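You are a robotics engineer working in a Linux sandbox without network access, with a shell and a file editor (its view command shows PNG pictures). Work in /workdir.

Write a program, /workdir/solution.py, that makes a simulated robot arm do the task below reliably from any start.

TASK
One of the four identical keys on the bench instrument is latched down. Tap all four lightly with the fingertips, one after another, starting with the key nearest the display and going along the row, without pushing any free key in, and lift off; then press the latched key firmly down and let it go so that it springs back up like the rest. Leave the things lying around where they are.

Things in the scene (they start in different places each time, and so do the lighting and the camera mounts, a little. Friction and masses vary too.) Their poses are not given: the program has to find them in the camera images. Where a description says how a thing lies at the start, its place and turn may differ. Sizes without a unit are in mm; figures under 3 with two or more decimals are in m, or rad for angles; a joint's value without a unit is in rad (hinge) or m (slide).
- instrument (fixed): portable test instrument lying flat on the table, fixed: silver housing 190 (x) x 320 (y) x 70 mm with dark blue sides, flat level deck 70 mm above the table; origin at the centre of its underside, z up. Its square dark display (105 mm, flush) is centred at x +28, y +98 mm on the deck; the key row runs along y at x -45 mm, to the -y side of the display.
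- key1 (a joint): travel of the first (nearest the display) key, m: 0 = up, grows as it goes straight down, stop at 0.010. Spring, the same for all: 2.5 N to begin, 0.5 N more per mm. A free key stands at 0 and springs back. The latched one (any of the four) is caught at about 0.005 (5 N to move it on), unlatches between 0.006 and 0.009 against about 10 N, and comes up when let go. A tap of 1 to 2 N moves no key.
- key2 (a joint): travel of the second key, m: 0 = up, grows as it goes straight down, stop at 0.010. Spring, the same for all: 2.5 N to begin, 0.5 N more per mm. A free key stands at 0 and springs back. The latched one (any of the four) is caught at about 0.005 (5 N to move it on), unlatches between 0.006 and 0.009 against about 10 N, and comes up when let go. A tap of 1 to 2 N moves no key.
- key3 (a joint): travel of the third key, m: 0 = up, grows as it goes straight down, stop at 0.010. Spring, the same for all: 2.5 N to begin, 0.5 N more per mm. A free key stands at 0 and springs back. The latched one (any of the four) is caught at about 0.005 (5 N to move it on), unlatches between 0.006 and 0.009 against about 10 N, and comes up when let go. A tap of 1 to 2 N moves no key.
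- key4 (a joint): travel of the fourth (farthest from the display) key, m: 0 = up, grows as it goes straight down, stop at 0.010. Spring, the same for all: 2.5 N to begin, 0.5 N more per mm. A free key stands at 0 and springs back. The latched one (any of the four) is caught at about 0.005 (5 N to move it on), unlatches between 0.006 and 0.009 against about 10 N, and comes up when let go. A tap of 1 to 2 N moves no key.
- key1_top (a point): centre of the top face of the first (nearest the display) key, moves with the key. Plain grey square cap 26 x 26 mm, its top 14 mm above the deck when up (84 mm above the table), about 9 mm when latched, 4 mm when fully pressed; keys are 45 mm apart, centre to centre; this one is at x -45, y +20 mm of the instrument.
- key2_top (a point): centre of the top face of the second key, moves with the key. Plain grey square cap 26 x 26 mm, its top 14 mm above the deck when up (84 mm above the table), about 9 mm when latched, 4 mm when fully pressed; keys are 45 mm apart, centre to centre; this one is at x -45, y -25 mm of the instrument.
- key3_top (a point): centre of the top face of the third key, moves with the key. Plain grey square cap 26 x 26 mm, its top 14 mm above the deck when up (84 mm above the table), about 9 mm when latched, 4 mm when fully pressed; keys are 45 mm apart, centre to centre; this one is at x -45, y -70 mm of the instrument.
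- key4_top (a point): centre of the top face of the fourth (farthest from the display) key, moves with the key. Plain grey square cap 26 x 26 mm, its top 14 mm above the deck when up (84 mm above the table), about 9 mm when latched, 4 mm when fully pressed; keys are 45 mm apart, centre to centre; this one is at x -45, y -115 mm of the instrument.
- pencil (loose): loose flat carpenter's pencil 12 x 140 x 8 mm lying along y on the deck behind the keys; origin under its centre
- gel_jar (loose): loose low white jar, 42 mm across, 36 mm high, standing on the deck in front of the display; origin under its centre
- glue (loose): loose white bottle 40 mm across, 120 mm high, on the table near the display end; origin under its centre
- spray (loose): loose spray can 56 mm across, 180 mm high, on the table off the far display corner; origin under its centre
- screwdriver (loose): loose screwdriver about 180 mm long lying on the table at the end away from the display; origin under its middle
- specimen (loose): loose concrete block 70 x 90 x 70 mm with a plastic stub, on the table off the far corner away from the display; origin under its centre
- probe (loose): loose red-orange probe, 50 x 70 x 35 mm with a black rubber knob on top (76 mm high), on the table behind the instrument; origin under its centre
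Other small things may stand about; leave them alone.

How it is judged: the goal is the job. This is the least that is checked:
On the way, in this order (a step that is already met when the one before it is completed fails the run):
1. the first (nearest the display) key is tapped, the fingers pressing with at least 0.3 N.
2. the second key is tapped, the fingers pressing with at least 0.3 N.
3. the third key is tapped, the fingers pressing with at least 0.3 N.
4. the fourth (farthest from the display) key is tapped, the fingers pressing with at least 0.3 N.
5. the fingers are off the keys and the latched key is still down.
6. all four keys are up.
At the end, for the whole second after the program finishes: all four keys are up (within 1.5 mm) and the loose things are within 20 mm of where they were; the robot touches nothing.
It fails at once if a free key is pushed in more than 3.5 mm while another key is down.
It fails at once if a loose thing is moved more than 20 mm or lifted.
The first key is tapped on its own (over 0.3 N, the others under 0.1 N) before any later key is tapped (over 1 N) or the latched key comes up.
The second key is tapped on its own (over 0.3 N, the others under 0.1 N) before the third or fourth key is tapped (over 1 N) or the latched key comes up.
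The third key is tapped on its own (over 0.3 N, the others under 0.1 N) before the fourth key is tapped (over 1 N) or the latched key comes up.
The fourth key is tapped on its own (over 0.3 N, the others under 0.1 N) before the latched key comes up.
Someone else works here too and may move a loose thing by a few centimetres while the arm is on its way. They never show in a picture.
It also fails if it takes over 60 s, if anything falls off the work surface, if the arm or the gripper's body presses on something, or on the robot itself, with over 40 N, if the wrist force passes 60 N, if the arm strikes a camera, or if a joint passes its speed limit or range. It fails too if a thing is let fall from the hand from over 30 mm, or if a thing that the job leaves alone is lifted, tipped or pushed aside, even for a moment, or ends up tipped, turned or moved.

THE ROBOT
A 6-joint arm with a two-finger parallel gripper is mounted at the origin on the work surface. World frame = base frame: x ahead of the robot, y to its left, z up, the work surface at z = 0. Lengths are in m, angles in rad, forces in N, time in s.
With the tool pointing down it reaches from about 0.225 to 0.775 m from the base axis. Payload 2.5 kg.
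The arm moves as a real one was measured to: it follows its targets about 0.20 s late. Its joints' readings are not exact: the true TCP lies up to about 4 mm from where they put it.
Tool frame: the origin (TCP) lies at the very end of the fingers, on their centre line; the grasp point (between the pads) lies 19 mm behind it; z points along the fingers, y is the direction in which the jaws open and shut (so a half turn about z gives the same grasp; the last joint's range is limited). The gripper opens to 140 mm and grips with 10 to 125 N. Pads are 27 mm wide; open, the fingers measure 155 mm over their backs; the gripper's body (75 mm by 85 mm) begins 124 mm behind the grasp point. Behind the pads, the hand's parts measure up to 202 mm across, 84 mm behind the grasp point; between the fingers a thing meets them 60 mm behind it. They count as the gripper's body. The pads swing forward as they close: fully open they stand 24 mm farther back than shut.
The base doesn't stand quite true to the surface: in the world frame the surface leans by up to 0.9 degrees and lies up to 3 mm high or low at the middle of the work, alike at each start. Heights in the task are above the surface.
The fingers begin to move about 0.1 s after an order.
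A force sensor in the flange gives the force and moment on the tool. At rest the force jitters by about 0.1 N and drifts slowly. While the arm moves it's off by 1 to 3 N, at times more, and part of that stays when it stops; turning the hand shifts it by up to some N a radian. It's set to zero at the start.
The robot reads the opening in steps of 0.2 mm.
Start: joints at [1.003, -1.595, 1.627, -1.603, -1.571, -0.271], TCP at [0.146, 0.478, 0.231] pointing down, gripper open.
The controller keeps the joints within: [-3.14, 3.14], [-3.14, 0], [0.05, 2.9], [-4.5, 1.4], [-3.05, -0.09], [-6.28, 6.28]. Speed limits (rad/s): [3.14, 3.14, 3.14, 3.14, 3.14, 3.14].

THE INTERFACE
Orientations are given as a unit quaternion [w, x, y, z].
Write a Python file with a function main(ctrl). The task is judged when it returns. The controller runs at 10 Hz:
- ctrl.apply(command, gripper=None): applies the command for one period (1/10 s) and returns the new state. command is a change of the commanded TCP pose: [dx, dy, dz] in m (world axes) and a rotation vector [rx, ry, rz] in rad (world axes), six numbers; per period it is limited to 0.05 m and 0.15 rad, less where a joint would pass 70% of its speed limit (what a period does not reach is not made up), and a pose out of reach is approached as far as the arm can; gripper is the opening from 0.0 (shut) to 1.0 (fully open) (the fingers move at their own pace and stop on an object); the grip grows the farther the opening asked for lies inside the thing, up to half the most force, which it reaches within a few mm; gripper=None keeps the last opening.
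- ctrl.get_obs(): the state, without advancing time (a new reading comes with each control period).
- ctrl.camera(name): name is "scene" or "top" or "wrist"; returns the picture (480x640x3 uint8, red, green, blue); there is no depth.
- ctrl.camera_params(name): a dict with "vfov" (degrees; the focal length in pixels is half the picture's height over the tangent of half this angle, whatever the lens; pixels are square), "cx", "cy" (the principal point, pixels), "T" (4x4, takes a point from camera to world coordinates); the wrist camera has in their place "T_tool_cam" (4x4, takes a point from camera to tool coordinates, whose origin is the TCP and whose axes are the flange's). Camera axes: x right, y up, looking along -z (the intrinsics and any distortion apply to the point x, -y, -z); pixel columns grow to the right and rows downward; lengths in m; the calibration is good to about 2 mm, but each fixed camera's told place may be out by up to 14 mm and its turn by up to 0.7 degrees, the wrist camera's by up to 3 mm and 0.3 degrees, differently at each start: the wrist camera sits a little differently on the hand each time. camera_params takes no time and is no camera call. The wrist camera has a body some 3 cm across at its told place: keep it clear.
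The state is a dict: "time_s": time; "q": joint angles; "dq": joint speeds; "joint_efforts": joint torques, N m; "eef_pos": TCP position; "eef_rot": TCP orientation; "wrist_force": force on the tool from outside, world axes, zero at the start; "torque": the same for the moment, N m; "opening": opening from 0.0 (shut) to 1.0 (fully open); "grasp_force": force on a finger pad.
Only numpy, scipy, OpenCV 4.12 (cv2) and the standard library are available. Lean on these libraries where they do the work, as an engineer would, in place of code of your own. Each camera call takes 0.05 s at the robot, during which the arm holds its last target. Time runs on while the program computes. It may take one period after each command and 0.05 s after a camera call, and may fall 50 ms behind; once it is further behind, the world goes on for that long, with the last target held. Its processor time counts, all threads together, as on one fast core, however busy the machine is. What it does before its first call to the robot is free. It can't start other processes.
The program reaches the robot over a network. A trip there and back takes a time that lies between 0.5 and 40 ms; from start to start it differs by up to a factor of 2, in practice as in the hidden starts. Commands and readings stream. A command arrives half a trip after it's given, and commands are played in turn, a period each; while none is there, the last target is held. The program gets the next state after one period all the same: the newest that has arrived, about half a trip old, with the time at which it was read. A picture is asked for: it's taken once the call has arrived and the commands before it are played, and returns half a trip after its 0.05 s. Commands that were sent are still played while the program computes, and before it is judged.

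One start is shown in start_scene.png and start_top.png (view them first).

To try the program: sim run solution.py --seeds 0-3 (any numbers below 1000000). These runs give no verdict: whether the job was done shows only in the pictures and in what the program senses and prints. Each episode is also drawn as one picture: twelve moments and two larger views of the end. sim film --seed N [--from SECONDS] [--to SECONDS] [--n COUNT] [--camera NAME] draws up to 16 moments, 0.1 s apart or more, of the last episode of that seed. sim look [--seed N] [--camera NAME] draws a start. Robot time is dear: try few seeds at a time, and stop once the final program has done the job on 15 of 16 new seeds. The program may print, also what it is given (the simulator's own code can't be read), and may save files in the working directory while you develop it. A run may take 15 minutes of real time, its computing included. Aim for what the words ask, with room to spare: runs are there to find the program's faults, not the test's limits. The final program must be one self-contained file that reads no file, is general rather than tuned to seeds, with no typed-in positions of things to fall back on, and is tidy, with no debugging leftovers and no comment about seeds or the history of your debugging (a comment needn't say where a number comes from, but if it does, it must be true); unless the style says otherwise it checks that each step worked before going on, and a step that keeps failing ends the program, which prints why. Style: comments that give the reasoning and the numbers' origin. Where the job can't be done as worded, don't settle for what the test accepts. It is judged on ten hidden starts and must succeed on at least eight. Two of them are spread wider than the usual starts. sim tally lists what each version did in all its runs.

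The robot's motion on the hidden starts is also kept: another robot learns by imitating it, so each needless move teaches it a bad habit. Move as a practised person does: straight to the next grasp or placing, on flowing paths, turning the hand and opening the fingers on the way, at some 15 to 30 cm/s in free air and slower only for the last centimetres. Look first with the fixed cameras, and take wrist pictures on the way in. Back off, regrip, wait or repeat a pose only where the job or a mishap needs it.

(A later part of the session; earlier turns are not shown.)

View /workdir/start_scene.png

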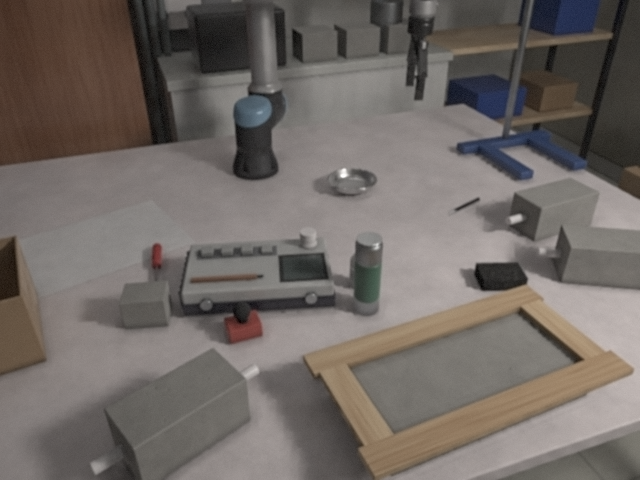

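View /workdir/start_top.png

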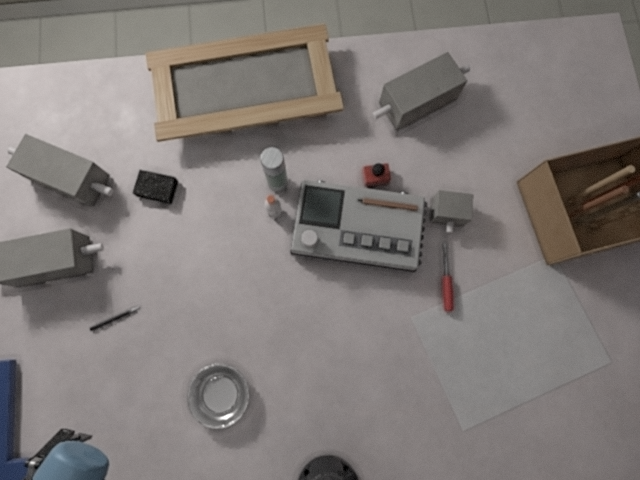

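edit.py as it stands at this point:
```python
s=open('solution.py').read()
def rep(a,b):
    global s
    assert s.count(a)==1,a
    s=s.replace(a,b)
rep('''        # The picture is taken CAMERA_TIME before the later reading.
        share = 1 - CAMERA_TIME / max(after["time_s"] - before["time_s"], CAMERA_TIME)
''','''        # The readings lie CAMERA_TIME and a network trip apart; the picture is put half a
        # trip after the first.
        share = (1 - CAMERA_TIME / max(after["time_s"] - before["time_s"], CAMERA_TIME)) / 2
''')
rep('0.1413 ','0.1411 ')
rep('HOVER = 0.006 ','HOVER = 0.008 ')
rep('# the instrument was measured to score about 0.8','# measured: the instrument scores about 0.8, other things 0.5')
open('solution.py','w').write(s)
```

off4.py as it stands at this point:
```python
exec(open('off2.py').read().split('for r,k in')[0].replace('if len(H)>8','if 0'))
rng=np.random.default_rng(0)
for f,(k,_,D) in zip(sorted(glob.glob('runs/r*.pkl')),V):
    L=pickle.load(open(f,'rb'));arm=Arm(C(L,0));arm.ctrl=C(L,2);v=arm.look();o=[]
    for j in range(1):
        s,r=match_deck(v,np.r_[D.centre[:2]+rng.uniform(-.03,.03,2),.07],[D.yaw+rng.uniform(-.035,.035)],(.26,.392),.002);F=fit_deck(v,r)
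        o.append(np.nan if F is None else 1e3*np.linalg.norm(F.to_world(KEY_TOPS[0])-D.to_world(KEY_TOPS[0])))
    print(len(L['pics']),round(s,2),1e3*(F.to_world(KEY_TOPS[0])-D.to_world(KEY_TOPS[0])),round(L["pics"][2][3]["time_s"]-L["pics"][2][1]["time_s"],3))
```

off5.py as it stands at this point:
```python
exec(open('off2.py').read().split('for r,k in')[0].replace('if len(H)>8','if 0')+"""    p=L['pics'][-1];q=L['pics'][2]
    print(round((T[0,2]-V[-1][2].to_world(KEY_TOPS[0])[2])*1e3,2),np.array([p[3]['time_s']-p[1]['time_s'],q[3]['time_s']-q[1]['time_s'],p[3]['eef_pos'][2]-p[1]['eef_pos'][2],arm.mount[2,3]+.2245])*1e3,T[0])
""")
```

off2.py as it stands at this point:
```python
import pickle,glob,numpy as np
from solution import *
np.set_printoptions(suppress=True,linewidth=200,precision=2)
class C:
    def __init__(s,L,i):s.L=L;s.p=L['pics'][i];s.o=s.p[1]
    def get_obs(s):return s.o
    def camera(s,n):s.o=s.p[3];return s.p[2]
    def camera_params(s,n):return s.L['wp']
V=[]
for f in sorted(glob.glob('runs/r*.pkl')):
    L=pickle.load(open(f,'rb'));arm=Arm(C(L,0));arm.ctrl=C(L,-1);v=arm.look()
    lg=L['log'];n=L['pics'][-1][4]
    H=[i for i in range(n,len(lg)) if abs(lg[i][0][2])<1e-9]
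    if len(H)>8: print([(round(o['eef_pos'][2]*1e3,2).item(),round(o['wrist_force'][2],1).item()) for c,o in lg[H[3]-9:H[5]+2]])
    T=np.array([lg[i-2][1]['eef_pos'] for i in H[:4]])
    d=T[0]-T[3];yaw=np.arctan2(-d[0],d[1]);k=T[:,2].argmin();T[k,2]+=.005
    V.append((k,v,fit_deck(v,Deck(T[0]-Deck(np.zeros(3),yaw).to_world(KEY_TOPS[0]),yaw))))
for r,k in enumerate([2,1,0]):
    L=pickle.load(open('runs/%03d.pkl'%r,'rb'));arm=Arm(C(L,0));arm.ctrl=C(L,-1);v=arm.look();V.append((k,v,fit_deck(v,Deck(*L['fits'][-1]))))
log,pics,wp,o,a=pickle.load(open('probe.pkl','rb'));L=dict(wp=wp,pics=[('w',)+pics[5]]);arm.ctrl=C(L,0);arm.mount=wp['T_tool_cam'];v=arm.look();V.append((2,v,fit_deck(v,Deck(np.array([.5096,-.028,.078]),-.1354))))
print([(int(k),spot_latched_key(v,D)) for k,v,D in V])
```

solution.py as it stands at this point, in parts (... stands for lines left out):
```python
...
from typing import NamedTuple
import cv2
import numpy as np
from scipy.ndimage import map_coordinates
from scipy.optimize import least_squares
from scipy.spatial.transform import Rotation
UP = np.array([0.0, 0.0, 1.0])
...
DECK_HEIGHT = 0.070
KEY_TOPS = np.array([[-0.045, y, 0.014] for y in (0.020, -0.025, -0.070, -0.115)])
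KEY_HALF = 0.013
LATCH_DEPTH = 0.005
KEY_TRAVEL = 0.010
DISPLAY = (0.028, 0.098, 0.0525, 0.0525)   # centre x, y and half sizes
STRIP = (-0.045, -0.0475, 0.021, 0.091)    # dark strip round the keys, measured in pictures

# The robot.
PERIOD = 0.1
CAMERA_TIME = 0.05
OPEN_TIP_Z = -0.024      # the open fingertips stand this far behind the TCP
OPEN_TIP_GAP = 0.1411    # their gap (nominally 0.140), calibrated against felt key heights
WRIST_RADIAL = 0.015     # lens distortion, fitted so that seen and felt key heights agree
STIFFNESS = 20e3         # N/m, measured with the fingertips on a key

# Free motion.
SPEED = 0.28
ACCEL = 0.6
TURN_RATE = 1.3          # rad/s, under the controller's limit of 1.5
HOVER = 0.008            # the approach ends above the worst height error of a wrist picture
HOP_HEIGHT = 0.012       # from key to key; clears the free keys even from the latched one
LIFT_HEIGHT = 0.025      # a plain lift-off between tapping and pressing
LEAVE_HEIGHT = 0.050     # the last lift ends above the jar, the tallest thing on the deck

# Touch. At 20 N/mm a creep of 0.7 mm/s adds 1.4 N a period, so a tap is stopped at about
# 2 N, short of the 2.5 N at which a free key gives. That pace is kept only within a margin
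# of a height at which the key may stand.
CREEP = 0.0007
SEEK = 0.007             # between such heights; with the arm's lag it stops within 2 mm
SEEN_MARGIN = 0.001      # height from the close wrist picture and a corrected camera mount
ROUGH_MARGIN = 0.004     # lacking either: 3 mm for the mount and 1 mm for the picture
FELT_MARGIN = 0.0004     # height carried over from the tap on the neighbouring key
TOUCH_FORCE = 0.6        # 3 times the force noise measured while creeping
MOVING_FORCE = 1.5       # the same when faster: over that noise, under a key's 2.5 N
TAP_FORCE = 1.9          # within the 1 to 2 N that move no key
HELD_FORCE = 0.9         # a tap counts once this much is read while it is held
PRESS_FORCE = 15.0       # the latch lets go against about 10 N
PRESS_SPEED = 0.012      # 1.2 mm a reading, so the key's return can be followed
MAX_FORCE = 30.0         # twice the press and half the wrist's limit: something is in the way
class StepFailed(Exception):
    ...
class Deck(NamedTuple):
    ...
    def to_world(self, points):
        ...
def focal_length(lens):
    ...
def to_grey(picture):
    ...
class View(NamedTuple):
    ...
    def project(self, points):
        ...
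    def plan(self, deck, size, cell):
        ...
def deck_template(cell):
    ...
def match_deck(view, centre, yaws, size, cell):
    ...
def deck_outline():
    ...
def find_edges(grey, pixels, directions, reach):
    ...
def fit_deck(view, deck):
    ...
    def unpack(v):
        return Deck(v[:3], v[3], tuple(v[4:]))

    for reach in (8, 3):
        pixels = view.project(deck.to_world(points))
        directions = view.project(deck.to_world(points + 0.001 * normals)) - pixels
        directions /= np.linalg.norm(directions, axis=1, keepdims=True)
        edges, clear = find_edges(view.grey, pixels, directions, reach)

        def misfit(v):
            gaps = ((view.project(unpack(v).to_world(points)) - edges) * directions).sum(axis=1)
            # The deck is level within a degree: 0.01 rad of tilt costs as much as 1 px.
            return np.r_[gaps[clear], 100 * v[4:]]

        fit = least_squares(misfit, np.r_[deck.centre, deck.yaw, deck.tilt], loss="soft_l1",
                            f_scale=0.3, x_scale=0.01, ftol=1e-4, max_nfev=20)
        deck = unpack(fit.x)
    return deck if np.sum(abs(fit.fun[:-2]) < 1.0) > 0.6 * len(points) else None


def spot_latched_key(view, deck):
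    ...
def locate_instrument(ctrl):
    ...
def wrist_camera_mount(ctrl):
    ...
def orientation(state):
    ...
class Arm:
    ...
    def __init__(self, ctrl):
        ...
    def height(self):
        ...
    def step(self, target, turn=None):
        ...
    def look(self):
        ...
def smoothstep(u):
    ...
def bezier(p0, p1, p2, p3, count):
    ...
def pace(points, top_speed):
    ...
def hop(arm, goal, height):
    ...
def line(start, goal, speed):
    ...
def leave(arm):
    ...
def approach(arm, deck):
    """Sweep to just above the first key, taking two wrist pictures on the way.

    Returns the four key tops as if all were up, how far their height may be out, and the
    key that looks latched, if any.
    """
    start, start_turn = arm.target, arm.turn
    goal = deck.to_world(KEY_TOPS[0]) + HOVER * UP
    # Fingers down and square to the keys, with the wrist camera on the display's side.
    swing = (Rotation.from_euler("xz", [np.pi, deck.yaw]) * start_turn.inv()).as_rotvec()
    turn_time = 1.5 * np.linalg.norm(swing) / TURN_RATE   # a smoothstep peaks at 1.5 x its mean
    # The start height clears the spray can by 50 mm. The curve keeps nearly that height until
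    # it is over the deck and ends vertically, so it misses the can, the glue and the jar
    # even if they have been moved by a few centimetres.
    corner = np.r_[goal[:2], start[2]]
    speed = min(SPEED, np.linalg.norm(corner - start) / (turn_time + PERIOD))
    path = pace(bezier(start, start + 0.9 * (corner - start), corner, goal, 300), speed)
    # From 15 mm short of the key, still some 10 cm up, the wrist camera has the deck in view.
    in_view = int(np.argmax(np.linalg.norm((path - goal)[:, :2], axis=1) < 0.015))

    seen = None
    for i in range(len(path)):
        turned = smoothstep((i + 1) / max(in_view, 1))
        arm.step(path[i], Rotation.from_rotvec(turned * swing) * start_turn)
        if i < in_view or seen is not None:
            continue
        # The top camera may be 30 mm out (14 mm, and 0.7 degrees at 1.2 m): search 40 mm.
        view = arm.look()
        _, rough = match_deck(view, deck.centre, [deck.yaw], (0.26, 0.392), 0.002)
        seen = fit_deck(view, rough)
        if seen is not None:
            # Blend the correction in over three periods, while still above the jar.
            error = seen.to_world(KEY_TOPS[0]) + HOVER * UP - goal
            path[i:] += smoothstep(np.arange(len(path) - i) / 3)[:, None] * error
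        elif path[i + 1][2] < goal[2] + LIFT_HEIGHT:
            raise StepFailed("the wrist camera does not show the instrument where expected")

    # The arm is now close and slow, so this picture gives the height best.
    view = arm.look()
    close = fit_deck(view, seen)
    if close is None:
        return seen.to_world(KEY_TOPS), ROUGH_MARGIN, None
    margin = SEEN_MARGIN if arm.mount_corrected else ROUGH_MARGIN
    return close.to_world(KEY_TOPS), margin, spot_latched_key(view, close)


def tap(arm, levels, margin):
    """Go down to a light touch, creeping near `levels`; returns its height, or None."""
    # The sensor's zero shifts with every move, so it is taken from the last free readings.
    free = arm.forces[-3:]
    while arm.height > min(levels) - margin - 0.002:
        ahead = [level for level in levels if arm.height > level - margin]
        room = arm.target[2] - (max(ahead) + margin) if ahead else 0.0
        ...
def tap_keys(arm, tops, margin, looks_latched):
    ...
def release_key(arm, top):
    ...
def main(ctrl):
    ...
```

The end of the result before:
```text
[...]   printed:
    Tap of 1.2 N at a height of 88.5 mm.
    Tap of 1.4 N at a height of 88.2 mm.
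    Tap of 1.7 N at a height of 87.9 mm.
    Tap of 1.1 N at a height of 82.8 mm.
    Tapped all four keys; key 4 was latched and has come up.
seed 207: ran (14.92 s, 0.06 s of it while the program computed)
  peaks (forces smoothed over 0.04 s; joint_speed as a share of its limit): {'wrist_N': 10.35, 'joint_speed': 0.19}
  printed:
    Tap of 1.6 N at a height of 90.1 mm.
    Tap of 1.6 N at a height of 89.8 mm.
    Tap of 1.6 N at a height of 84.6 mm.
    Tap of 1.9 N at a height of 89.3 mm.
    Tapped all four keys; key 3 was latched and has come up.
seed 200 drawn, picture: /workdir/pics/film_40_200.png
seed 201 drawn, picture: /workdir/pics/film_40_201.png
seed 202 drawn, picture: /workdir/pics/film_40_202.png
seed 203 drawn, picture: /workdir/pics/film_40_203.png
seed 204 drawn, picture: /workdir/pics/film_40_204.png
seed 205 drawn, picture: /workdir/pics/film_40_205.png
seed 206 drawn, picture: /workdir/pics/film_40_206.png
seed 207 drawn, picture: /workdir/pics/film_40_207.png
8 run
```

```bash
cd /workdir; sim run solution.py --seeds 208-215 | grep -v drawn; python3 -c "
import cv2,glob,numpy as np
I=[cv2.resize(cv2.imread(glob.glob('pics/film_*_%d.png'%s)[0])[675:],None,fx=.5,fy=.5,interpolation=cv2.INTER_AREA) for s in range(200,216)];I+=[I[0]*0]*2
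cv2.imwrite('m.png',np.vstack([np.hstack(I[i:i+3]) for i in range(0,18,3)]))"; sim tally
```

View /workdir/m.png

```text
seed 208: ran (15.03 s, 0.07 s of it while the program computed)
  peaks (forces smoothed over 0.04 s; joint_speed as a share of its limit): {'wrist_N': 9.75, 'joint_speed': 0.21}
  printed:
    Tap of 1.5 N at a height of 89.3 mm.
    Tap of 1.6 N at a height of 89.0 mm.
    Tap of 1.6 N at a height of 88.8 mm.
    Tap of 1.1 N at a height of 83.6 mm.
    Tapped all four keys; key 4 was latched and has come up.
seed 209: ran (16.22 s, 0.06 s of it while the program computed)
  peaks (forces smoothed over 0.04 s; joint_speed as a share of its limit): {'wrist_N': 9.72, 'joint_speed': 0.2}
  printed:
    Tap of 1.7 N at a height of 84.2 mm.
    Tap of 1.9 N at a height of 89.2 mm.
    Tap of 1.6 N at a height of 89.3 mm.
    Tap of 2.1 N at a height of 89.3 mm.
    Tapped all four keys; key 1 was latched and has come up.
seed 210: ran (14.87 s, 0.11 s of it while the program computed)
  peaks (forces smoothed over 0.04 s; joint_speed as a share of its limit): {'wrist_N': 9.64, 'joint_speed': 0.21}
  printed:
    Tap of 1.5 N at a height of 88.5 mm.
    Tap of 1.4 N at a height of 88.4 mm.
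    Tap of 1.3 N at a height of 83.3 mm.
    Tap of 1.5 N at a height of 88.0 mm.
    Tapped all four keys; key 3 was latched and has come up.
seed 211: ran (15.32 s, 0.08 s of it while the program computed)
  peaks (forces smoothed over 0.04 s; joint_speed as a share of its limit): {'wrist_N': 12.34, 'joint_speed': 0.23}
  printed:
    Tap of 1.6 N at a height of 89.7 mm.
    Tap of 2.0 N at a height of 84.7 mm.
    Tap of 2.0 N at a height of 89.6 mm.
    Tap of 2.1 N at a height of 89.6 mm.
    Tapped all four keys; key 2 was latched and has come up.
seed 212: ran (13.21 s, 0.05 s of it while the program computed)
  peaks (forces smoothed over 0.04 s; joint_speed as a share of its limit): {'wrist_N': 9.8, 'joint_speed': 0.22}
  printed:
    Tap of 3.6 N at a height of 88.8 mm.
    Tap of 2.5 N at a height of 88.9 mm.
    Tap of 1.4 N at a height of 88.8 mm.
    Tap of 1.7 N at a height of 83.6 mm.
    Tapped all four keys; key 4 was latched and has come up.
seed 213: ran (16.13 s, 0.08 s of it while the program computed)
  peaks (forces smoothed over 0.04 s; joint_speed as a share of its limit): {'wrist_N': 9.77, 'joint_speed': 0.2}
  printed:
    Tap of 1.1 N at a height of 89.7 mm.
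    Tap of 1.5 N at a height of 84.5 mm.
    Tap of 1.8 N at a height of 89.3 mm.
    Tap of 1.7 N at a height of 89.1 mm.
    Tapped all four keys; key 2 was latched and has come up.
seed 214: ran (15.62 s, 0.08 s of it while the program computed)
  peaks (forces smoothed over 0.04 s; joint_speed as a share of its limit): {'wrist_N': 9.78, 'joint_speed': 0.23}
  printed:
    Tap of 1.4 N at a height of 88.8 mm.
    Tap of 1.6 N at a height of 88.5 mm.
    Tap of 1.7 N at a height of 88.3 mm.
    Tap of 1.5 N at a height of 83.2 mm.
    Tapped all four keys; key 4 was latched and has come up.
seed 215: ran (16.02 s, 0.08 s of it while the program computed)
  peaks (forces smoothed over 0.04 s; joint_speed as a share of its limit): {'wrist_N': 9.67, 'joint_speed': 0.22}
  printed:
    Tap of 1.5 N at a height of 89.3 mm.
    Tap of 1.7 N at a height of 89.0 mm.
    Tap of 1.7 N at a height of 83.8 mm.
    Tap of 1.5 N at a height of 88.4 mm.
    Tapped all four keys; key 3 was latched and has come up.
8 run
version 1, grab.py: 12 runs, on seeds 0-11; peak wrist force 0 N, highest fall 0 mm, largest shift of a thing to be left alone 0 mm
version 2, probe.py: 1 runs, on seeds 3; peak wrist force 6 N, highest fall 0 mm, largest shift of a thing to be left alone 0 mm
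version 3, dev.py: 3 runs, on seeds 0-2; peak wrist force 12 N, highest fall 0 mm, largest shift of a thing to be left alone 0 mm
version 4, dev.py: 6 runs, on seeds 4-9; peak wrist force 15 N, highest fall 0 mm, largest shift of a thing to be left alone 0 mm
version 5, dev.py: 4 runs, on seeds 20-23; peak wrist force 12 N, highest fall 0 mm, largest shift of a thing to be left alone 0 mm
version 6, dev.py: 6 runs, on seeds 100-105; peak wrist force 14 N, highest fall 0 mm, largest shift of a thing to be left alone 0 mm
version 7, solution.py as it stands: 16 runs, on seeds 200-215; peak wrist force 14 N, highest fall 0 mm, largest shift of a thing to be left alone 0 mm
```

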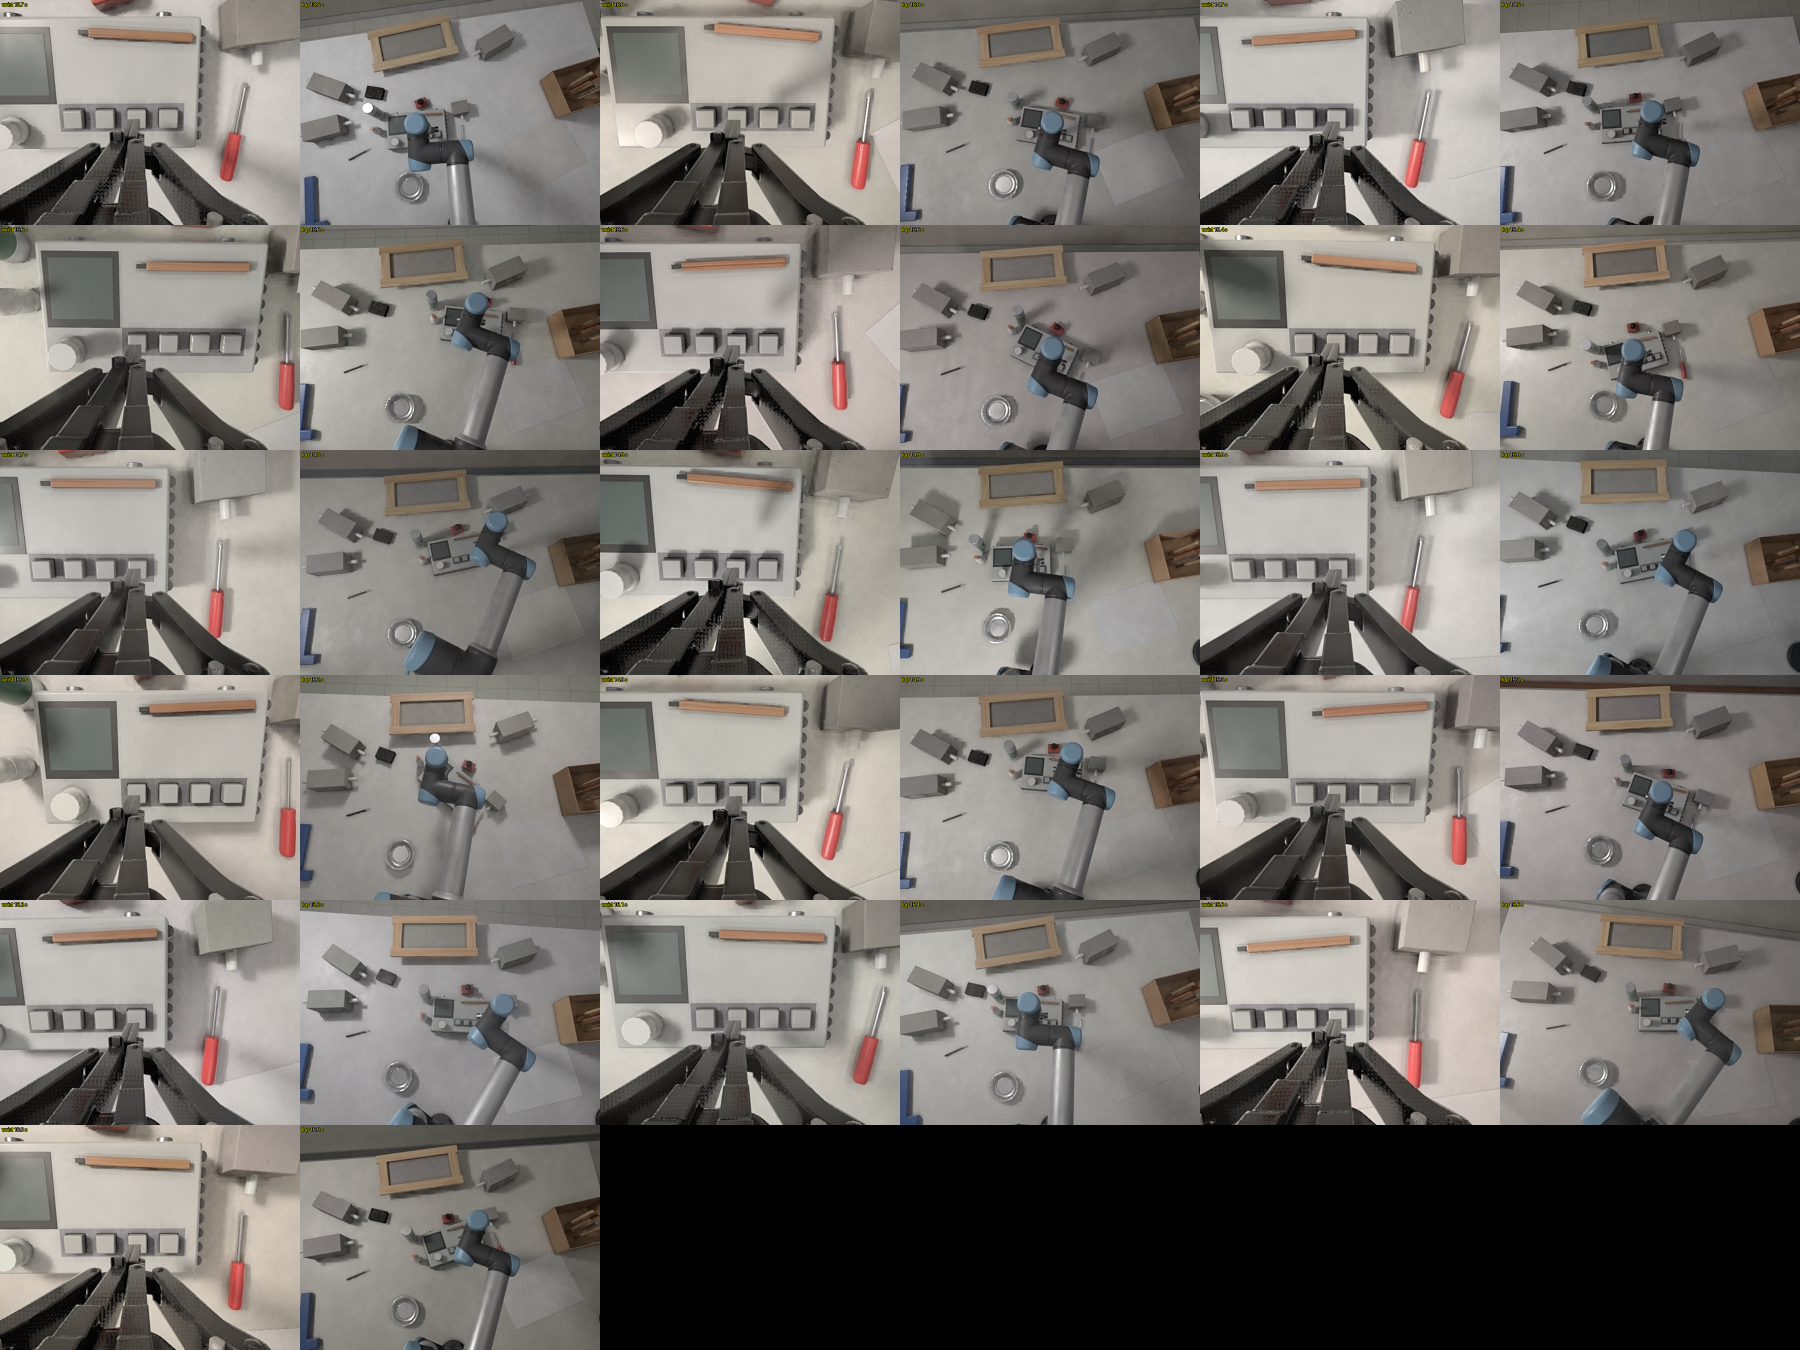

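```bash
cd /workdir; cat solution.py wrap.txt > dev.py; sim run dev.py --seeds 212; F=$(ls -t runs/*|head -1); python3 -c "
exec(open('off2.py').read().split('V=[]')[0])
L=pickle.load(open('$F','rb'));z=L['pics'][0][3]['eef_pos'][2];n=L['pics'][-1][4]
print([(p[4],p[1]['time_s'],p[3]['time_s']) for p in L['pics']]);a=Arm(C(L,0));print(a.mount[:3,3]*1e3,a.mount_corrected)
for i,(c,o) in enumerate(L['log']):
    z+=c[2]
    if n-4<i<n+26:print(i,'%.2f %.2f %.2f %.2f'%(o['time_s'],z*1e3,o['eef_pos'][2]*1e3,o['wrist_force'][2]))
cv2.imwrite('m.png',np.hstack([L['pics'][i][2][:,:,::-1] for i in (0,2,-1)]))
"
```

View /workdir/m.png

```text
seed 212: ran (13.27 s, 0.11 s of it while the program computed)
  peaks (forces smoothed over 0.04 s; joint_speed as a share of its limit): {'wrist_N': 9.81, 'joint_speed': 0.22}
  printed:
    Tap of 2.7 N at a height of 88.9 mm.
    m 0.001 err [1.32 6.32] n 3 holds 1 F [-0.2  2.6  2.4  2.6]
    Tap of 2.3 N at a height of 88.9 mm.
    m 0.0004 err [0.25 5.25] n 7 holds 1 F [0.  1.3 2.3 2.3]
    Tap of 1.4 N at a height of 88.7 mm.
    m 0.0004 err [0.05 5.05] n 9 holds 1 F [0.  0.7 1.2 1.5]
    Tap of 1.9 N at a height of 83.6 mm.
    m 0.0004 err [0.08] n 9 holds 1 F [0.3 1.5 1.9 1.9]
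    4.0:0.1 5.2:4.9 6.1:5.6 7.2:7.9 8.2:8.1 9.2:8.8 9.8:9.2 10.1:8.9 10.1:8.6 9.8:7.5 9.0:6.8 8.0:5.8 6.9:5.4 5.8:4.8 4.7:4.4 3.6:4.0 2.5:3.1 1.3:2.4 0.2:1.9 -0.8:-0.5
    Tapped all four keys; key 4 was latched and has come up.
seed 212 drawn, picture: /workdir/pics/film_49_212.png
1 run
[(0, 0.0, 0.0583), (0, 0.0583, 0.125), (27, 2.9333, 3.0), (32, 3.5, 3.5583)]
[  68.46   19.34 -223.44] True
29 3.30 98.56 134.60 -0.23
30 3.40 89.76 115.71 -0.71
31 3.50 86.72 101.66 -0.40
32 3.66 88.54 90.44 -0.50
33 3.76 88.47 88.86 2.26
34 3.86 88.77 88.71 2.11
35 3.96 88.77 88.79 2.25
36 4.06 91.28 88.96 2.23
37 4.16 96.43 89.95 -0.37
38 4.26 100.32 92.91 0.14
39 4.36 100.42 96.54 0.23
40 4.46 96.66 98.82 0.08
41 4.56 91.57 98.11 0.13
42 4.66 89.06 95.19 -0.15
43 4.76 88.99 92.01 -0.44
44 4.86 88.92 90.14 -0.07
45 4.96 88.85 89.37 -0.03
46 5.06 88.78 89.07 -0.03
47 5.16 88.71 88.91 1.28
48 5.26 88.81 88.85 2.29
49 5.36 88.81 88.88 2.22
50 5.46 91.33 88.95 -0.18
51 5.56 96.47 90.06 -0.49
52 5.66 100.37 92.95 -0.69
53 5.76 100.46 96.59 -0.15
54 5.86 96.70 98.83 0.46
55 5.96 91.61 98.19 0.95
56 6.06 89.10 95.22 -0.20
57 6.16 89.03 92.02 -0.26
```

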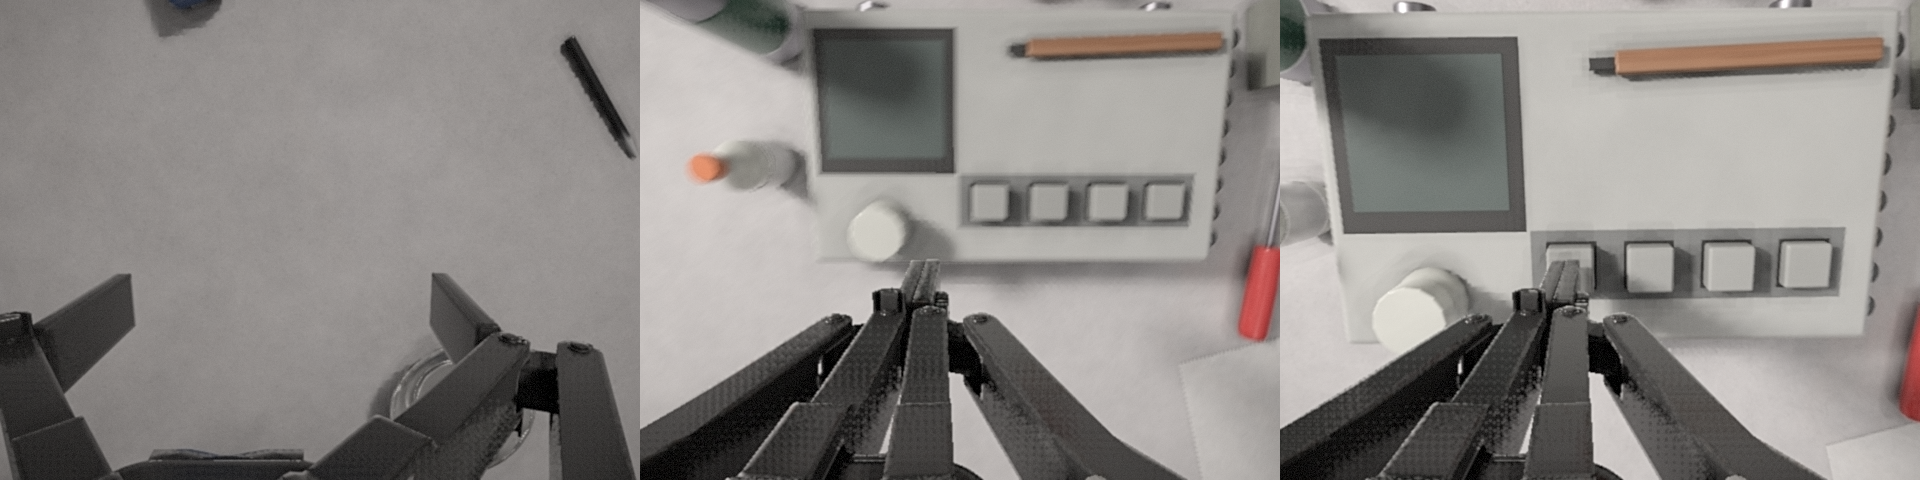

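```bash
cd /workdir; cat > off6.py <<'E'
exec(open('off2.py').read().split('V=[]')[0])
import os,solution as S,time
L=pickle.load(open(max(glob.glob('runs/r*'),key=os.path.getmtime),'rb'));lg=L['log'];n=L['pics'][-1][4]
T=np.array([lg[i-2][1]['eef_pos'] for i in range(n,len(lg)) if abs(lg[i][0][2])<1e-9][:4]);d=T[0]-T[3];yaw=np.arctan2(-d[0],d[1])
c=T[0]-Deck(np.zeros(3),yaw).to_world(KEY_TOPS[0]);c[2]=.07
a=Arm(C(L,0));a.ctrl=C(L,2);v=a.look();a.ctrl=C(L,3);w=a.look();print(T[0]*1e3)
ls=S.least_squares
def l2(*a,**k):
    r=ls(*a,**k);print('  nfev',r.nfev,'n',len(r.fun),'in',(abs(r.fun)<1).sum(),np.median(abs(r.fun)).round(2),r.x*1e3);return r
S.least_squares=l2
s,D=match_deck(v,c,[yaw],(.26,.392),.002)
for j in range(2): D=fit_deck(v,D);print(D.to_world(KEY_TOPS[0])*1e3)
for j in range(2): D=fit_deck(w,D);print(D.to_world(KEY_TOPS[0])*1e3)
print(v.grey[100,165:195],v.grey[100,300:325],v.grey[200,538:562],sep='\n');print(len(deck_outline()[0]));p=L['pics'][2];print((p[3]['eef_pos']-p[1]['eef_pos'])/.067)
E
python3 off6.py
```

```text
[549.3  -51.37  88.86]
  nfev 17 n 148 in 108 0.51 [595.94 -70.65  68.77  26.33 -54.58 -79.47]
  nfev 4 n 148 in 109 0.53 [595.88 -70.61  69.17  25.52 -52.83 -75.26]
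[549.49 -51.14  78.7 ]
  nfev 3 n 148 in 106 0.56 [595.89 -70.61  69.17  25.42 -53.1  -72.95]
  nfev 3 n 148 in 107 0.55 [595.92 -70.62  69.15  25.52 -52.37 -70.86]
[549.58 -51.15  78.89]
  nfev 20 n 135 in 126 0.23 [594.34 -70.64  72.87  30.17   1.62  12.87]
  nfev 5 n 148 in 147 0.11 [594.46 -70.7   72.85  28.89   4.19  13.41]
[549.09 -52.07  87.54]
  nfev 3 n 148 in 147 0.11 [594.45 -70.69  72.89  28.88   4.39  13.07]
  nfev 3 n 148 in 147 0.11 [594.45 -70.69  72.89  28.87   4.38  13.02]
[549.08 -52.06  87.57]
[200. 201. 198. 195. 195. 193. 182. 177. 164. 153. 149. 136. 120.  89.  82.  86.  83.  92.  90.  96.  96. 101.  95. 102. 100. 105. 101. 104. 101. 100.]
[ 93.  89.  87.  81.  81.  81.  69.  69.  70.  70.  69.  64.  85. 106. 122. 134. 141. 155. 162. 168. 171. 173. 173. 176. 174.]
[162. 161. 153. 144. 133. 112.  86.  72.  72.  81.  92. 104. 117. 130. 149. 160. 169. 171. 170. 170. 172. 173. 170. 172.]
146
[ 0.13 -0.18 -0.15]
```

```bash
cd /workdir; cp solution.py prev.py; cat > edit.py <<'E'
s=open('solution.py').read()
def rep(a,b):
    global s
    assert s.count(a)==1,a
    s=s.replace(a,b)
rep('tuple(v[4:]))','tuple(v[4:6]))')
rep('''            # The deck is level within a degree: 0.01 rad of tilt costs as much as 1 px.
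            return np.r_[gaps[clear], 100 * v[4:]]
''','''            # Motion blur eats into the dark areas all round, by v[6] px.
            # The deck is level within a degree: 0.01 rad of tilt costs as much as 1 px.
            return np.r_[gaps[clear] - v[6], 100 * v[4:6]]
''')
rep('''deck.tilt], loss="soft_l1",
                            f_scale=0.3, x_scale=0.01,''','''deck.tilt, 0.0], loss="soft_l1",
                            f_scale=0.3, x_scale=[0.001] * 6 + [1.0],''')
rep('HOVER = 0.008            # the approach ends above the worst height error of a wrist picture',
'''HOVER = 0.012            # over a key's nominal height, which may be 10 mm out: 3 mm for the
                         # table's height, 3 for its lean and 4 for the arm's readings''')
rep('''            # Blend the correction in over three periods, while still above the jar.
            error = seen.to_world(KEY_TOPS[0]) + HOVER * UP - goal
            path[i:] +=''','''            # A picture taken at speed is trusted for the place only, not for the height.
            # The correction is blended in over three periods, while still above the jar.
            error = (seen.to_world(KEY_TOPS[0]) - goal)[:2]
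            path[i:, :2] +=''')
a=s.index('    view = arm.look()\n    close');b=s.index('def tap(')
s=s[:a]+'''    margin = SEEN_MARGIN if arm.mount_corrected else ROUGH_MARGIN
    for _ in range(3):
        view = arm.look()
        close = fit_deck(view, Deck(seen.centre, seen.yaw))
        if close is not None:
            return close.to_world(KEY_TOPS), margin, spot_latched_key(view, close)
        _, seen = match_deck(view, deck.centre, [deck.yaw], (0.26, 0.392), 0.002)
    raise StepFailed("the wrist camera does not give the keys' height")


'''+s[b:]
rep('# lacking either: 3 mm for the mount and 1 mm for the picture','# with the mount as told: 3 mm more')
open('solution.py','w').write(s)
E
python3 edit.py; python3 off4.py;  python3 off5.py | sort -g | cut -d' ' -f1 | xargs; python3 off2.py | tail -1; python3 off6.py | head -13
```

```text
4 0.71 [-0.43  1.33 -0.11] 0.058
4 0.7 [ 0.08  1.6  -0.44] 0.058
4 0.73 [ 0.95  0.5  -1.28] 0.067
4 0.73 [ 0.3   0.88 -1.14] 0.067
4 0.72 [-0.47  1.03 -0.84] 0.058
4 0.74 [-0.3   1.16 -0.49] 0.058
4 0.66 [-0.41  1.25 -0.37] 0.058
4 0.79 [-0.37  1.78 -0.58] 0.058
4 0.75 [0.96 0.38 0.09] 0.058
4 0.75 [-0.01  0.98 -0.18] 0.058
4 0.73 [-0.72  1.28 -0.22] 0.058
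4 0.78 [ 0.22  0.86 -0.77] 0.067
4 0.76 [ 2.6  -1.41 -0.1 ] 0.058
4 0.76 [0.28 1.37 0.05] 0.058
4 0.79 [ 0.24  0.17 -1.13] 0.067
4 0.84 [ 0.85 -0.4  -4.56] 0.067
4 0.73 [ 0.88 -0.03 -0.37] 0.067
-0.82 -0.66 -0.31 -0.22 -0.13 -0.1 -0.05 -0.04 -0.02 0.14 0.17 0.32 0.43 0.66 0.88 1.24 1.44
[(3, 3), (1, 1), (0, 0), (2, 2), (2, 2), (3, 3), (2, 2), (1, None), (3, 3), (0, 0), (0, 0), (2, 2), (2, 2), (0, 0), (3, 3), (3, 3), (2, 2), (2, 2), (1, 1), (0, 0), (2, 2)]
[549.3  -51.37  88.86]
  nfev 15 n 148 in 130 0.26 [ 596.09  -71.62   71.6    28.01  -25.73  -43.32 1077.24]
  nfev 12 n 148 in 131 0.25 [ 596.04  -71.52   71.65   27.45  -28.49  -48.78 1031.47]
[549.89 -52.4   82.88]
  nfev 8 n 148 in 126 0.27 [ 596.01  -71.55   71.81   27.38  -27.79  -49.24 1081.24]
  nfev 9 n 148 in 132 0.28 [ 596.03  -71.53   71.73   27.45  -28.29  -49.14 1047.72]
[549.88 -52.41  82.94]
  nfev 20 n 148 in 147 0.16 [ 594.32  -70.6    72.88   30.64    1.83    5.2  -183.37]
  nfev 6 n 148 in 147 0.13 [594.43 -70.65  72.8   28.76   3.21  11.55 -74.89]
[549.04 -52.    87.39]
  nfev 4 n 148 in 147 0.11 [594.43 -70.64  72.8   28.78   3.75  11.86 -71.6 ]
  nfev 4 n 148 in 147 0.11 [594.43 -70.64  72.81  28.76   3.71  11.77 -71.84]
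[549.04 -52.    87.41]
```

```bash
cd /workdir; sed -i 's/OPEN_TIP_GAP = 0.1411/OPEN_TIP_GAP = 0.1413/; s/SEEN_MARGIN = 0.001  /SEEN_MARGIN = 0.0012 /; s/as told: 3 mm more/as told: about 3 mm more/' solution.py; sim run solution.py --seeds 212 | grep -v drawn;  sim run solution.py --seeds 300-307 | grep -v drawn | tee f1.txt
```

```text
seed 212: ran (14.06 s, 0.1 s of it while the program computed)
  peaks (forces smoothed over 0.04 s; joint_speed as a share of its limit): {'wrist_N': 9.79, 'joint_speed': 0.22}
  printed:
    Tap of 2.7 N at a height of 89.0 mm.
    Tap of 1.5 N at a height of 88.9 mm.
    Tap of 1.6 N at a height of 88.8 mm.
    Tap of 1.7 N at a height of 83.6 mm.
    Tapped all four keys; key 4 was latched and has come up.
1 run
seed 300: ran (17.45 s, 0.09 s of it while the program computed)
  peaks (forces smoothed over 0.04 s; joint_speed as a share of its limit): {'wrist_N': 14.14, 'joint_speed': 0.23}
  printed:
    Tap of 1.6 N at a height of 90.2 mm.
    Tap of 2.2 N at a height of 85.2 mm.
    Tap of 2.2 N at a height of 90.1 mm.
    Tap of 1.9 N at a height of 90.1 mm.
    Tapped all four keys; key 2 was latched and has come up.
seed 301: ran (16.75 s, 0.09 s of it while the program computed)
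  peaks (forces smoothed over 0.04 s; joint_speed as a share of its limit): {'wrist_N': 10.23, 'joint_speed': 0.22}
  printed:
    Tap of 1.8 N at a height of 84.4 mm.
    Tap of 1.5 N at a height of 89.0 mm.
    Tap of 1.5 N at a height of 88.6 mm.
    Tap of 1.3 N at a height of 88.3 mm.
    Tapped all four keys; key 1 was latched and has come up.
seed 302: ran (17.82 s, 0.07 s of it while the program computed)
  peaks (forces smoothed over 0.04 s; joint_speed as a share of its limit): {'wrist_N': 9.74, 'joint_speed': 0.21}
  printed:
    Tap of 1.5 N at a height of 84.1 mm.
    Tap of 1.8 N at a height of 89.0 mm.
    Tap of 1.6 N at a height of 88.9 mm.
    Tap of 1.3 N at a height of 89.0 mm.
    Tapped all four keys; key 1 was latched and has come up.
seed 303: ran (16.41 s, 0.07 s of it while the program computed)
  peaks (forces smoothed over 0.04 s; joint_speed as a share of its limit): {'wrist_N': 12.21, 'joint_speed': 0.2}
  printed:
    Tap of 2.1 N at a height of 85.4 mm.
    Tap of 1.9 N at a height of 90.1 mm.
    Tap of 2.2 N at a height of 89.7 mm.
    Tap of 2.1 N at a height of 89.4 mm.
    Tapped all four keys; key 1 was latched and has come up.
seed 304: ran (16.07 s, 0.11 s of it while the program computed)
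  peaks (forces smoothed over 0.04 s; joint_speed as a share of its limit): {'wrist_N': 10.61, 'joint_speed': 0.2}
  printed:
    Tap of 1.8 N at a height of 89.7 mm.
    Tap of 1.7 N at a height of 89.6 mm.
    Tap of 1.4 N at a height of 84.5 mm.
    Tap of 1.8 N at a height of 89.4 mm.
    Tapped all four keys; key 3 was latched and has come up.
seed 305: ran (16.69 s, 0.05 s of it while the program computed)
  peaks (forces smoothed over 0.04 s; joint_speed as a share of its limit): {'wrist_N': 9.75, 'joint_speed': 0.2}
  printed:
    Tap of 1.1 N at a height of 89.4 mm.
    Tap of 1.2 N at a height of 89.1 mm.
    Tap of 1.3 N at a height of 83.8 mm.
    Tap of 1.6 N at a height of 88.5 mm.
    Tapped all four keys; key 3 was latched and has come up.
seed 306: ran (17.81 s, 0.07 s of it while the program computed)
  peaks (forces smoothed over 0.04 s; joint_speed as a share of its limit): {'wrist_N': 11.87, 'joint_speed': 0.23}
  printed:
    Tap of 2.1 N at a height of 89.7 mm.
    Tap of 1.6 N at a height of 84.6 mm.
    Tap of 2.1 N at a height of 89.3 mm.
    Tap of 1.5 N at a height of 89.2 mm.
    Tapped all four keys; key 2 was latched and has come up.
seed 307: ran (16.24 s)
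  peaks (forces smoothed over 0.04 s; joint_speed as a share of its limit): {'wrist_N': 9.7, 'joint_speed': 0.21}
  printed:
    Tap of 1.6 N at a height of 89.1 mm.
    Tap of 1.8 N at a height of 83.9 mm.
    Tap of 1.4 N at a height of 88.7 mm.
    Tap of 1.5 N at a height of 88.5 mm.
    Tapped all four keys; key 2 was latched and has come up.
8 run
```

```bash
cd /workdir; sim run solution.py --seeds 308-315 | grep -v drawn > f2.txt; grep -E 'seed|Tapped|Stop' f2.txt; cat f1.txt f2.txt | awk '/Tap of/{print $3}' | sort -g | uniq -c | xargs; python3 -c "
import cv2,glob,numpy as np
I=[cv2.resize(cv2.imread(glob.glob('pics/film_*_%d.png'%s)[0])[675:,:600],None,fx=.7,fy=.7,interpolation=cv2.INTER_AREA) for s in range(300,316)]
cv2.imwrite('m.png',np.vstack([np.hstack(I[i:i+4]) for i in range(0,16,4)]))"; sim tally | tail -3; sed -n '/^def approach/,/^def tap(/p' solution.py
```

View /workdir/m.png

```text
seed 308: ran (19.27 s, 0.11 s of it while the program computed)
    Tapped all four keys; key 1 was latched and has come up.
seed 309: ran (16.75 s, 0.08 s of it while the program computed)
    Tapped all four keys; key 2 was latched and has come up.
seed 310: ran (14.89 s, 0.06 s of it while the program computed)
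    Tapped all four keys; key 4 was latched and has come up.
seed 311: ran (15.91 s, 0.05 s of it while the program computed)
    Tapped all four keys; key 1 was latched and has come up.
seed 312: ran (17.38 s, 0.05 s of it while the program computed)
    Tapped all four keys; key 1 was latched and has come up.
seed 313: ran (15.9 s, 0.05 s of it while the program computed)
    Tapped all four keys; key 4 was latched and has come up.
seed 314: ran (17.09 s, 0.15 s of it while the program computed)
    Tapped all four keys; key 2 was latched and has come up.
seed 315: ran (13.59 s, 0.05 s of it while the program computed)
    Tapped all four keys; key 4 was latched and has come up.
1 1.1 2 1.2 3 1.3 6 1.4 9 1.5 7 1.6 4 1.7 8 1.8 6 1.9 6 2.0 4 2.1 7 2.2 1 2.3
version 7, solution.py: 16 runs, on seeds 200-215; peak wrist force 14 N, highest fall 0 mm, largest shift of a thing to be left alone 0 mm
version 8, dev.py: 1 runs, on seeds 212; peak wrist force 10 N, highest fall 0 mm, largest shift of a thing to be left alone 0 mm
version 9, solution.py as it stands: 17 runs, on seeds 212,300-315; peak wrist force 14 N, highest fall 0 mm, largest shift of a thing to be left alone 0 mm
def approach(arm, deck):
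    """Sweep to just above the first key, taking two wrist pictures on the way.

    Returns the four key tops as if all were up, how far their height may be out, and the
    key that looks latched, if any.
    """
    start, start_turn = arm.target, arm.turn
    goal = deck.to_world(KEY_TOPS[0]) + HOVER * UP
    # Fingers down and square to the keys, with the wrist camera on the display's side.
    swing = (Rotation.from_euler("xz", [np.pi, deck.yaw]) * start_turn.inv()).as_rotvec()
    turn_time = 1.5 * np.linalg.norm(swing) / TURN_RATE   # a smoothstep peaks at 1.5 x its mean
    # The start height clears the spray can by 50 mm. The curve keeps nearly that height until
    # it is over the deck and ends vertically, so it misses the can, the glue and the jar
    # even if they have been moved by a few centimetres.
    corner = np.r_[goal[:2], start[2]]
    speed = min(SPEED, np.linalg.norm(corner - start) / (turn_time + PERIOD))
    path = pace(bezier(start, start + 0.9 * (corner - start), corner, goal, 300), speed)
    # From 15 mm short of the key, still some 10 cm up, the wrist camera has the deck in view.
    in_view = int(np.argmax(np.linalg.norm((path - goal)[:, :2], axis=1) < 0.015))

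    seen = None
    for i in range(len(path)):
        turned = smoothstep((i + 1) / max(in_view, 1))
        arm.step(path[i], Rotation.from_rotvec(turned * swing) * start_turn)
        if i < in_view or seen is not None:
            continue
        # The top camera may be 30 mm out (14 mm, and 0.7 degrees at 1.2 m): search 40 mm.
        view = arm.look()
        _, rough = match_deck(view, deck.centre, [deck.yaw], (0.26, 0.392), 0.002)
        seen = fit_deck(view, rough)
        if seen is not None:
            # A picture taken at speed is trusted for the place only, not for the height.
            # The correction is blended in over three periods, while still above the jar.
            error = (seen.to_world(KEY_TOPS[0]) - goal)[:2]
            path[i:, :2] += smoothstep(np.arange(len(path) - i) / 3)[:, None] * error
        elif path[i + 1][2] < goal[2] + LIFT_HEIGHT:
            raise StepFailed("the wrist camera does not show the instrument where expected")

    # The arm is now close and slow, so this picture gives the height best.
    margin = SEEN_MARGIN if arm.mount_corrected else ROUGH_MARGIN
    for _ in range(3):
        view = arm.look()
        close = fit_deck(view, Deck(seen.centre, seen.yaw))
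        if close is not None:
            return close.to_world(KEY_TOPS), margin, spot_latched_key(view, close)
        _, seen = match_deck(view, deck.centre, [deck.yaw], (0.26, 0.392), 0.002)
    raise StepFailed("the wrist camera does not give the keys' height")


def tap(arm, levels, margin):
```

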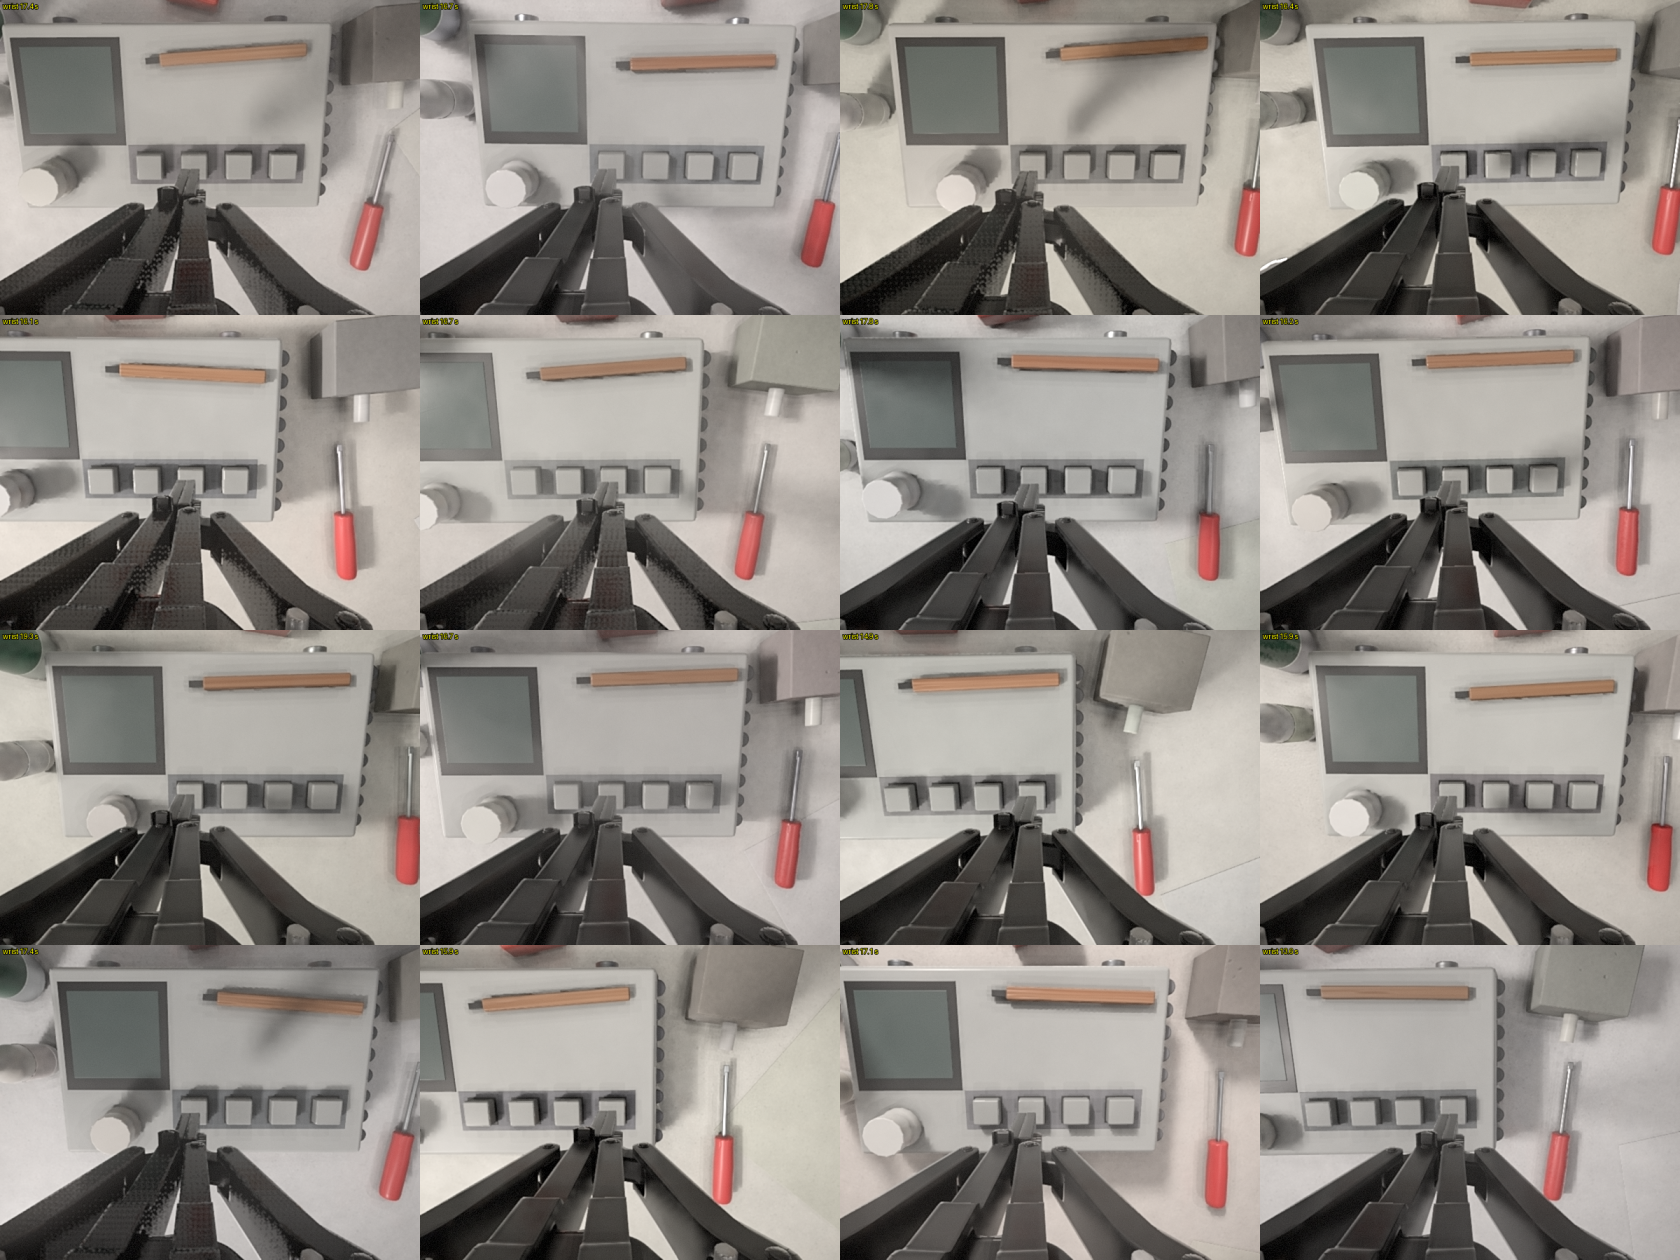

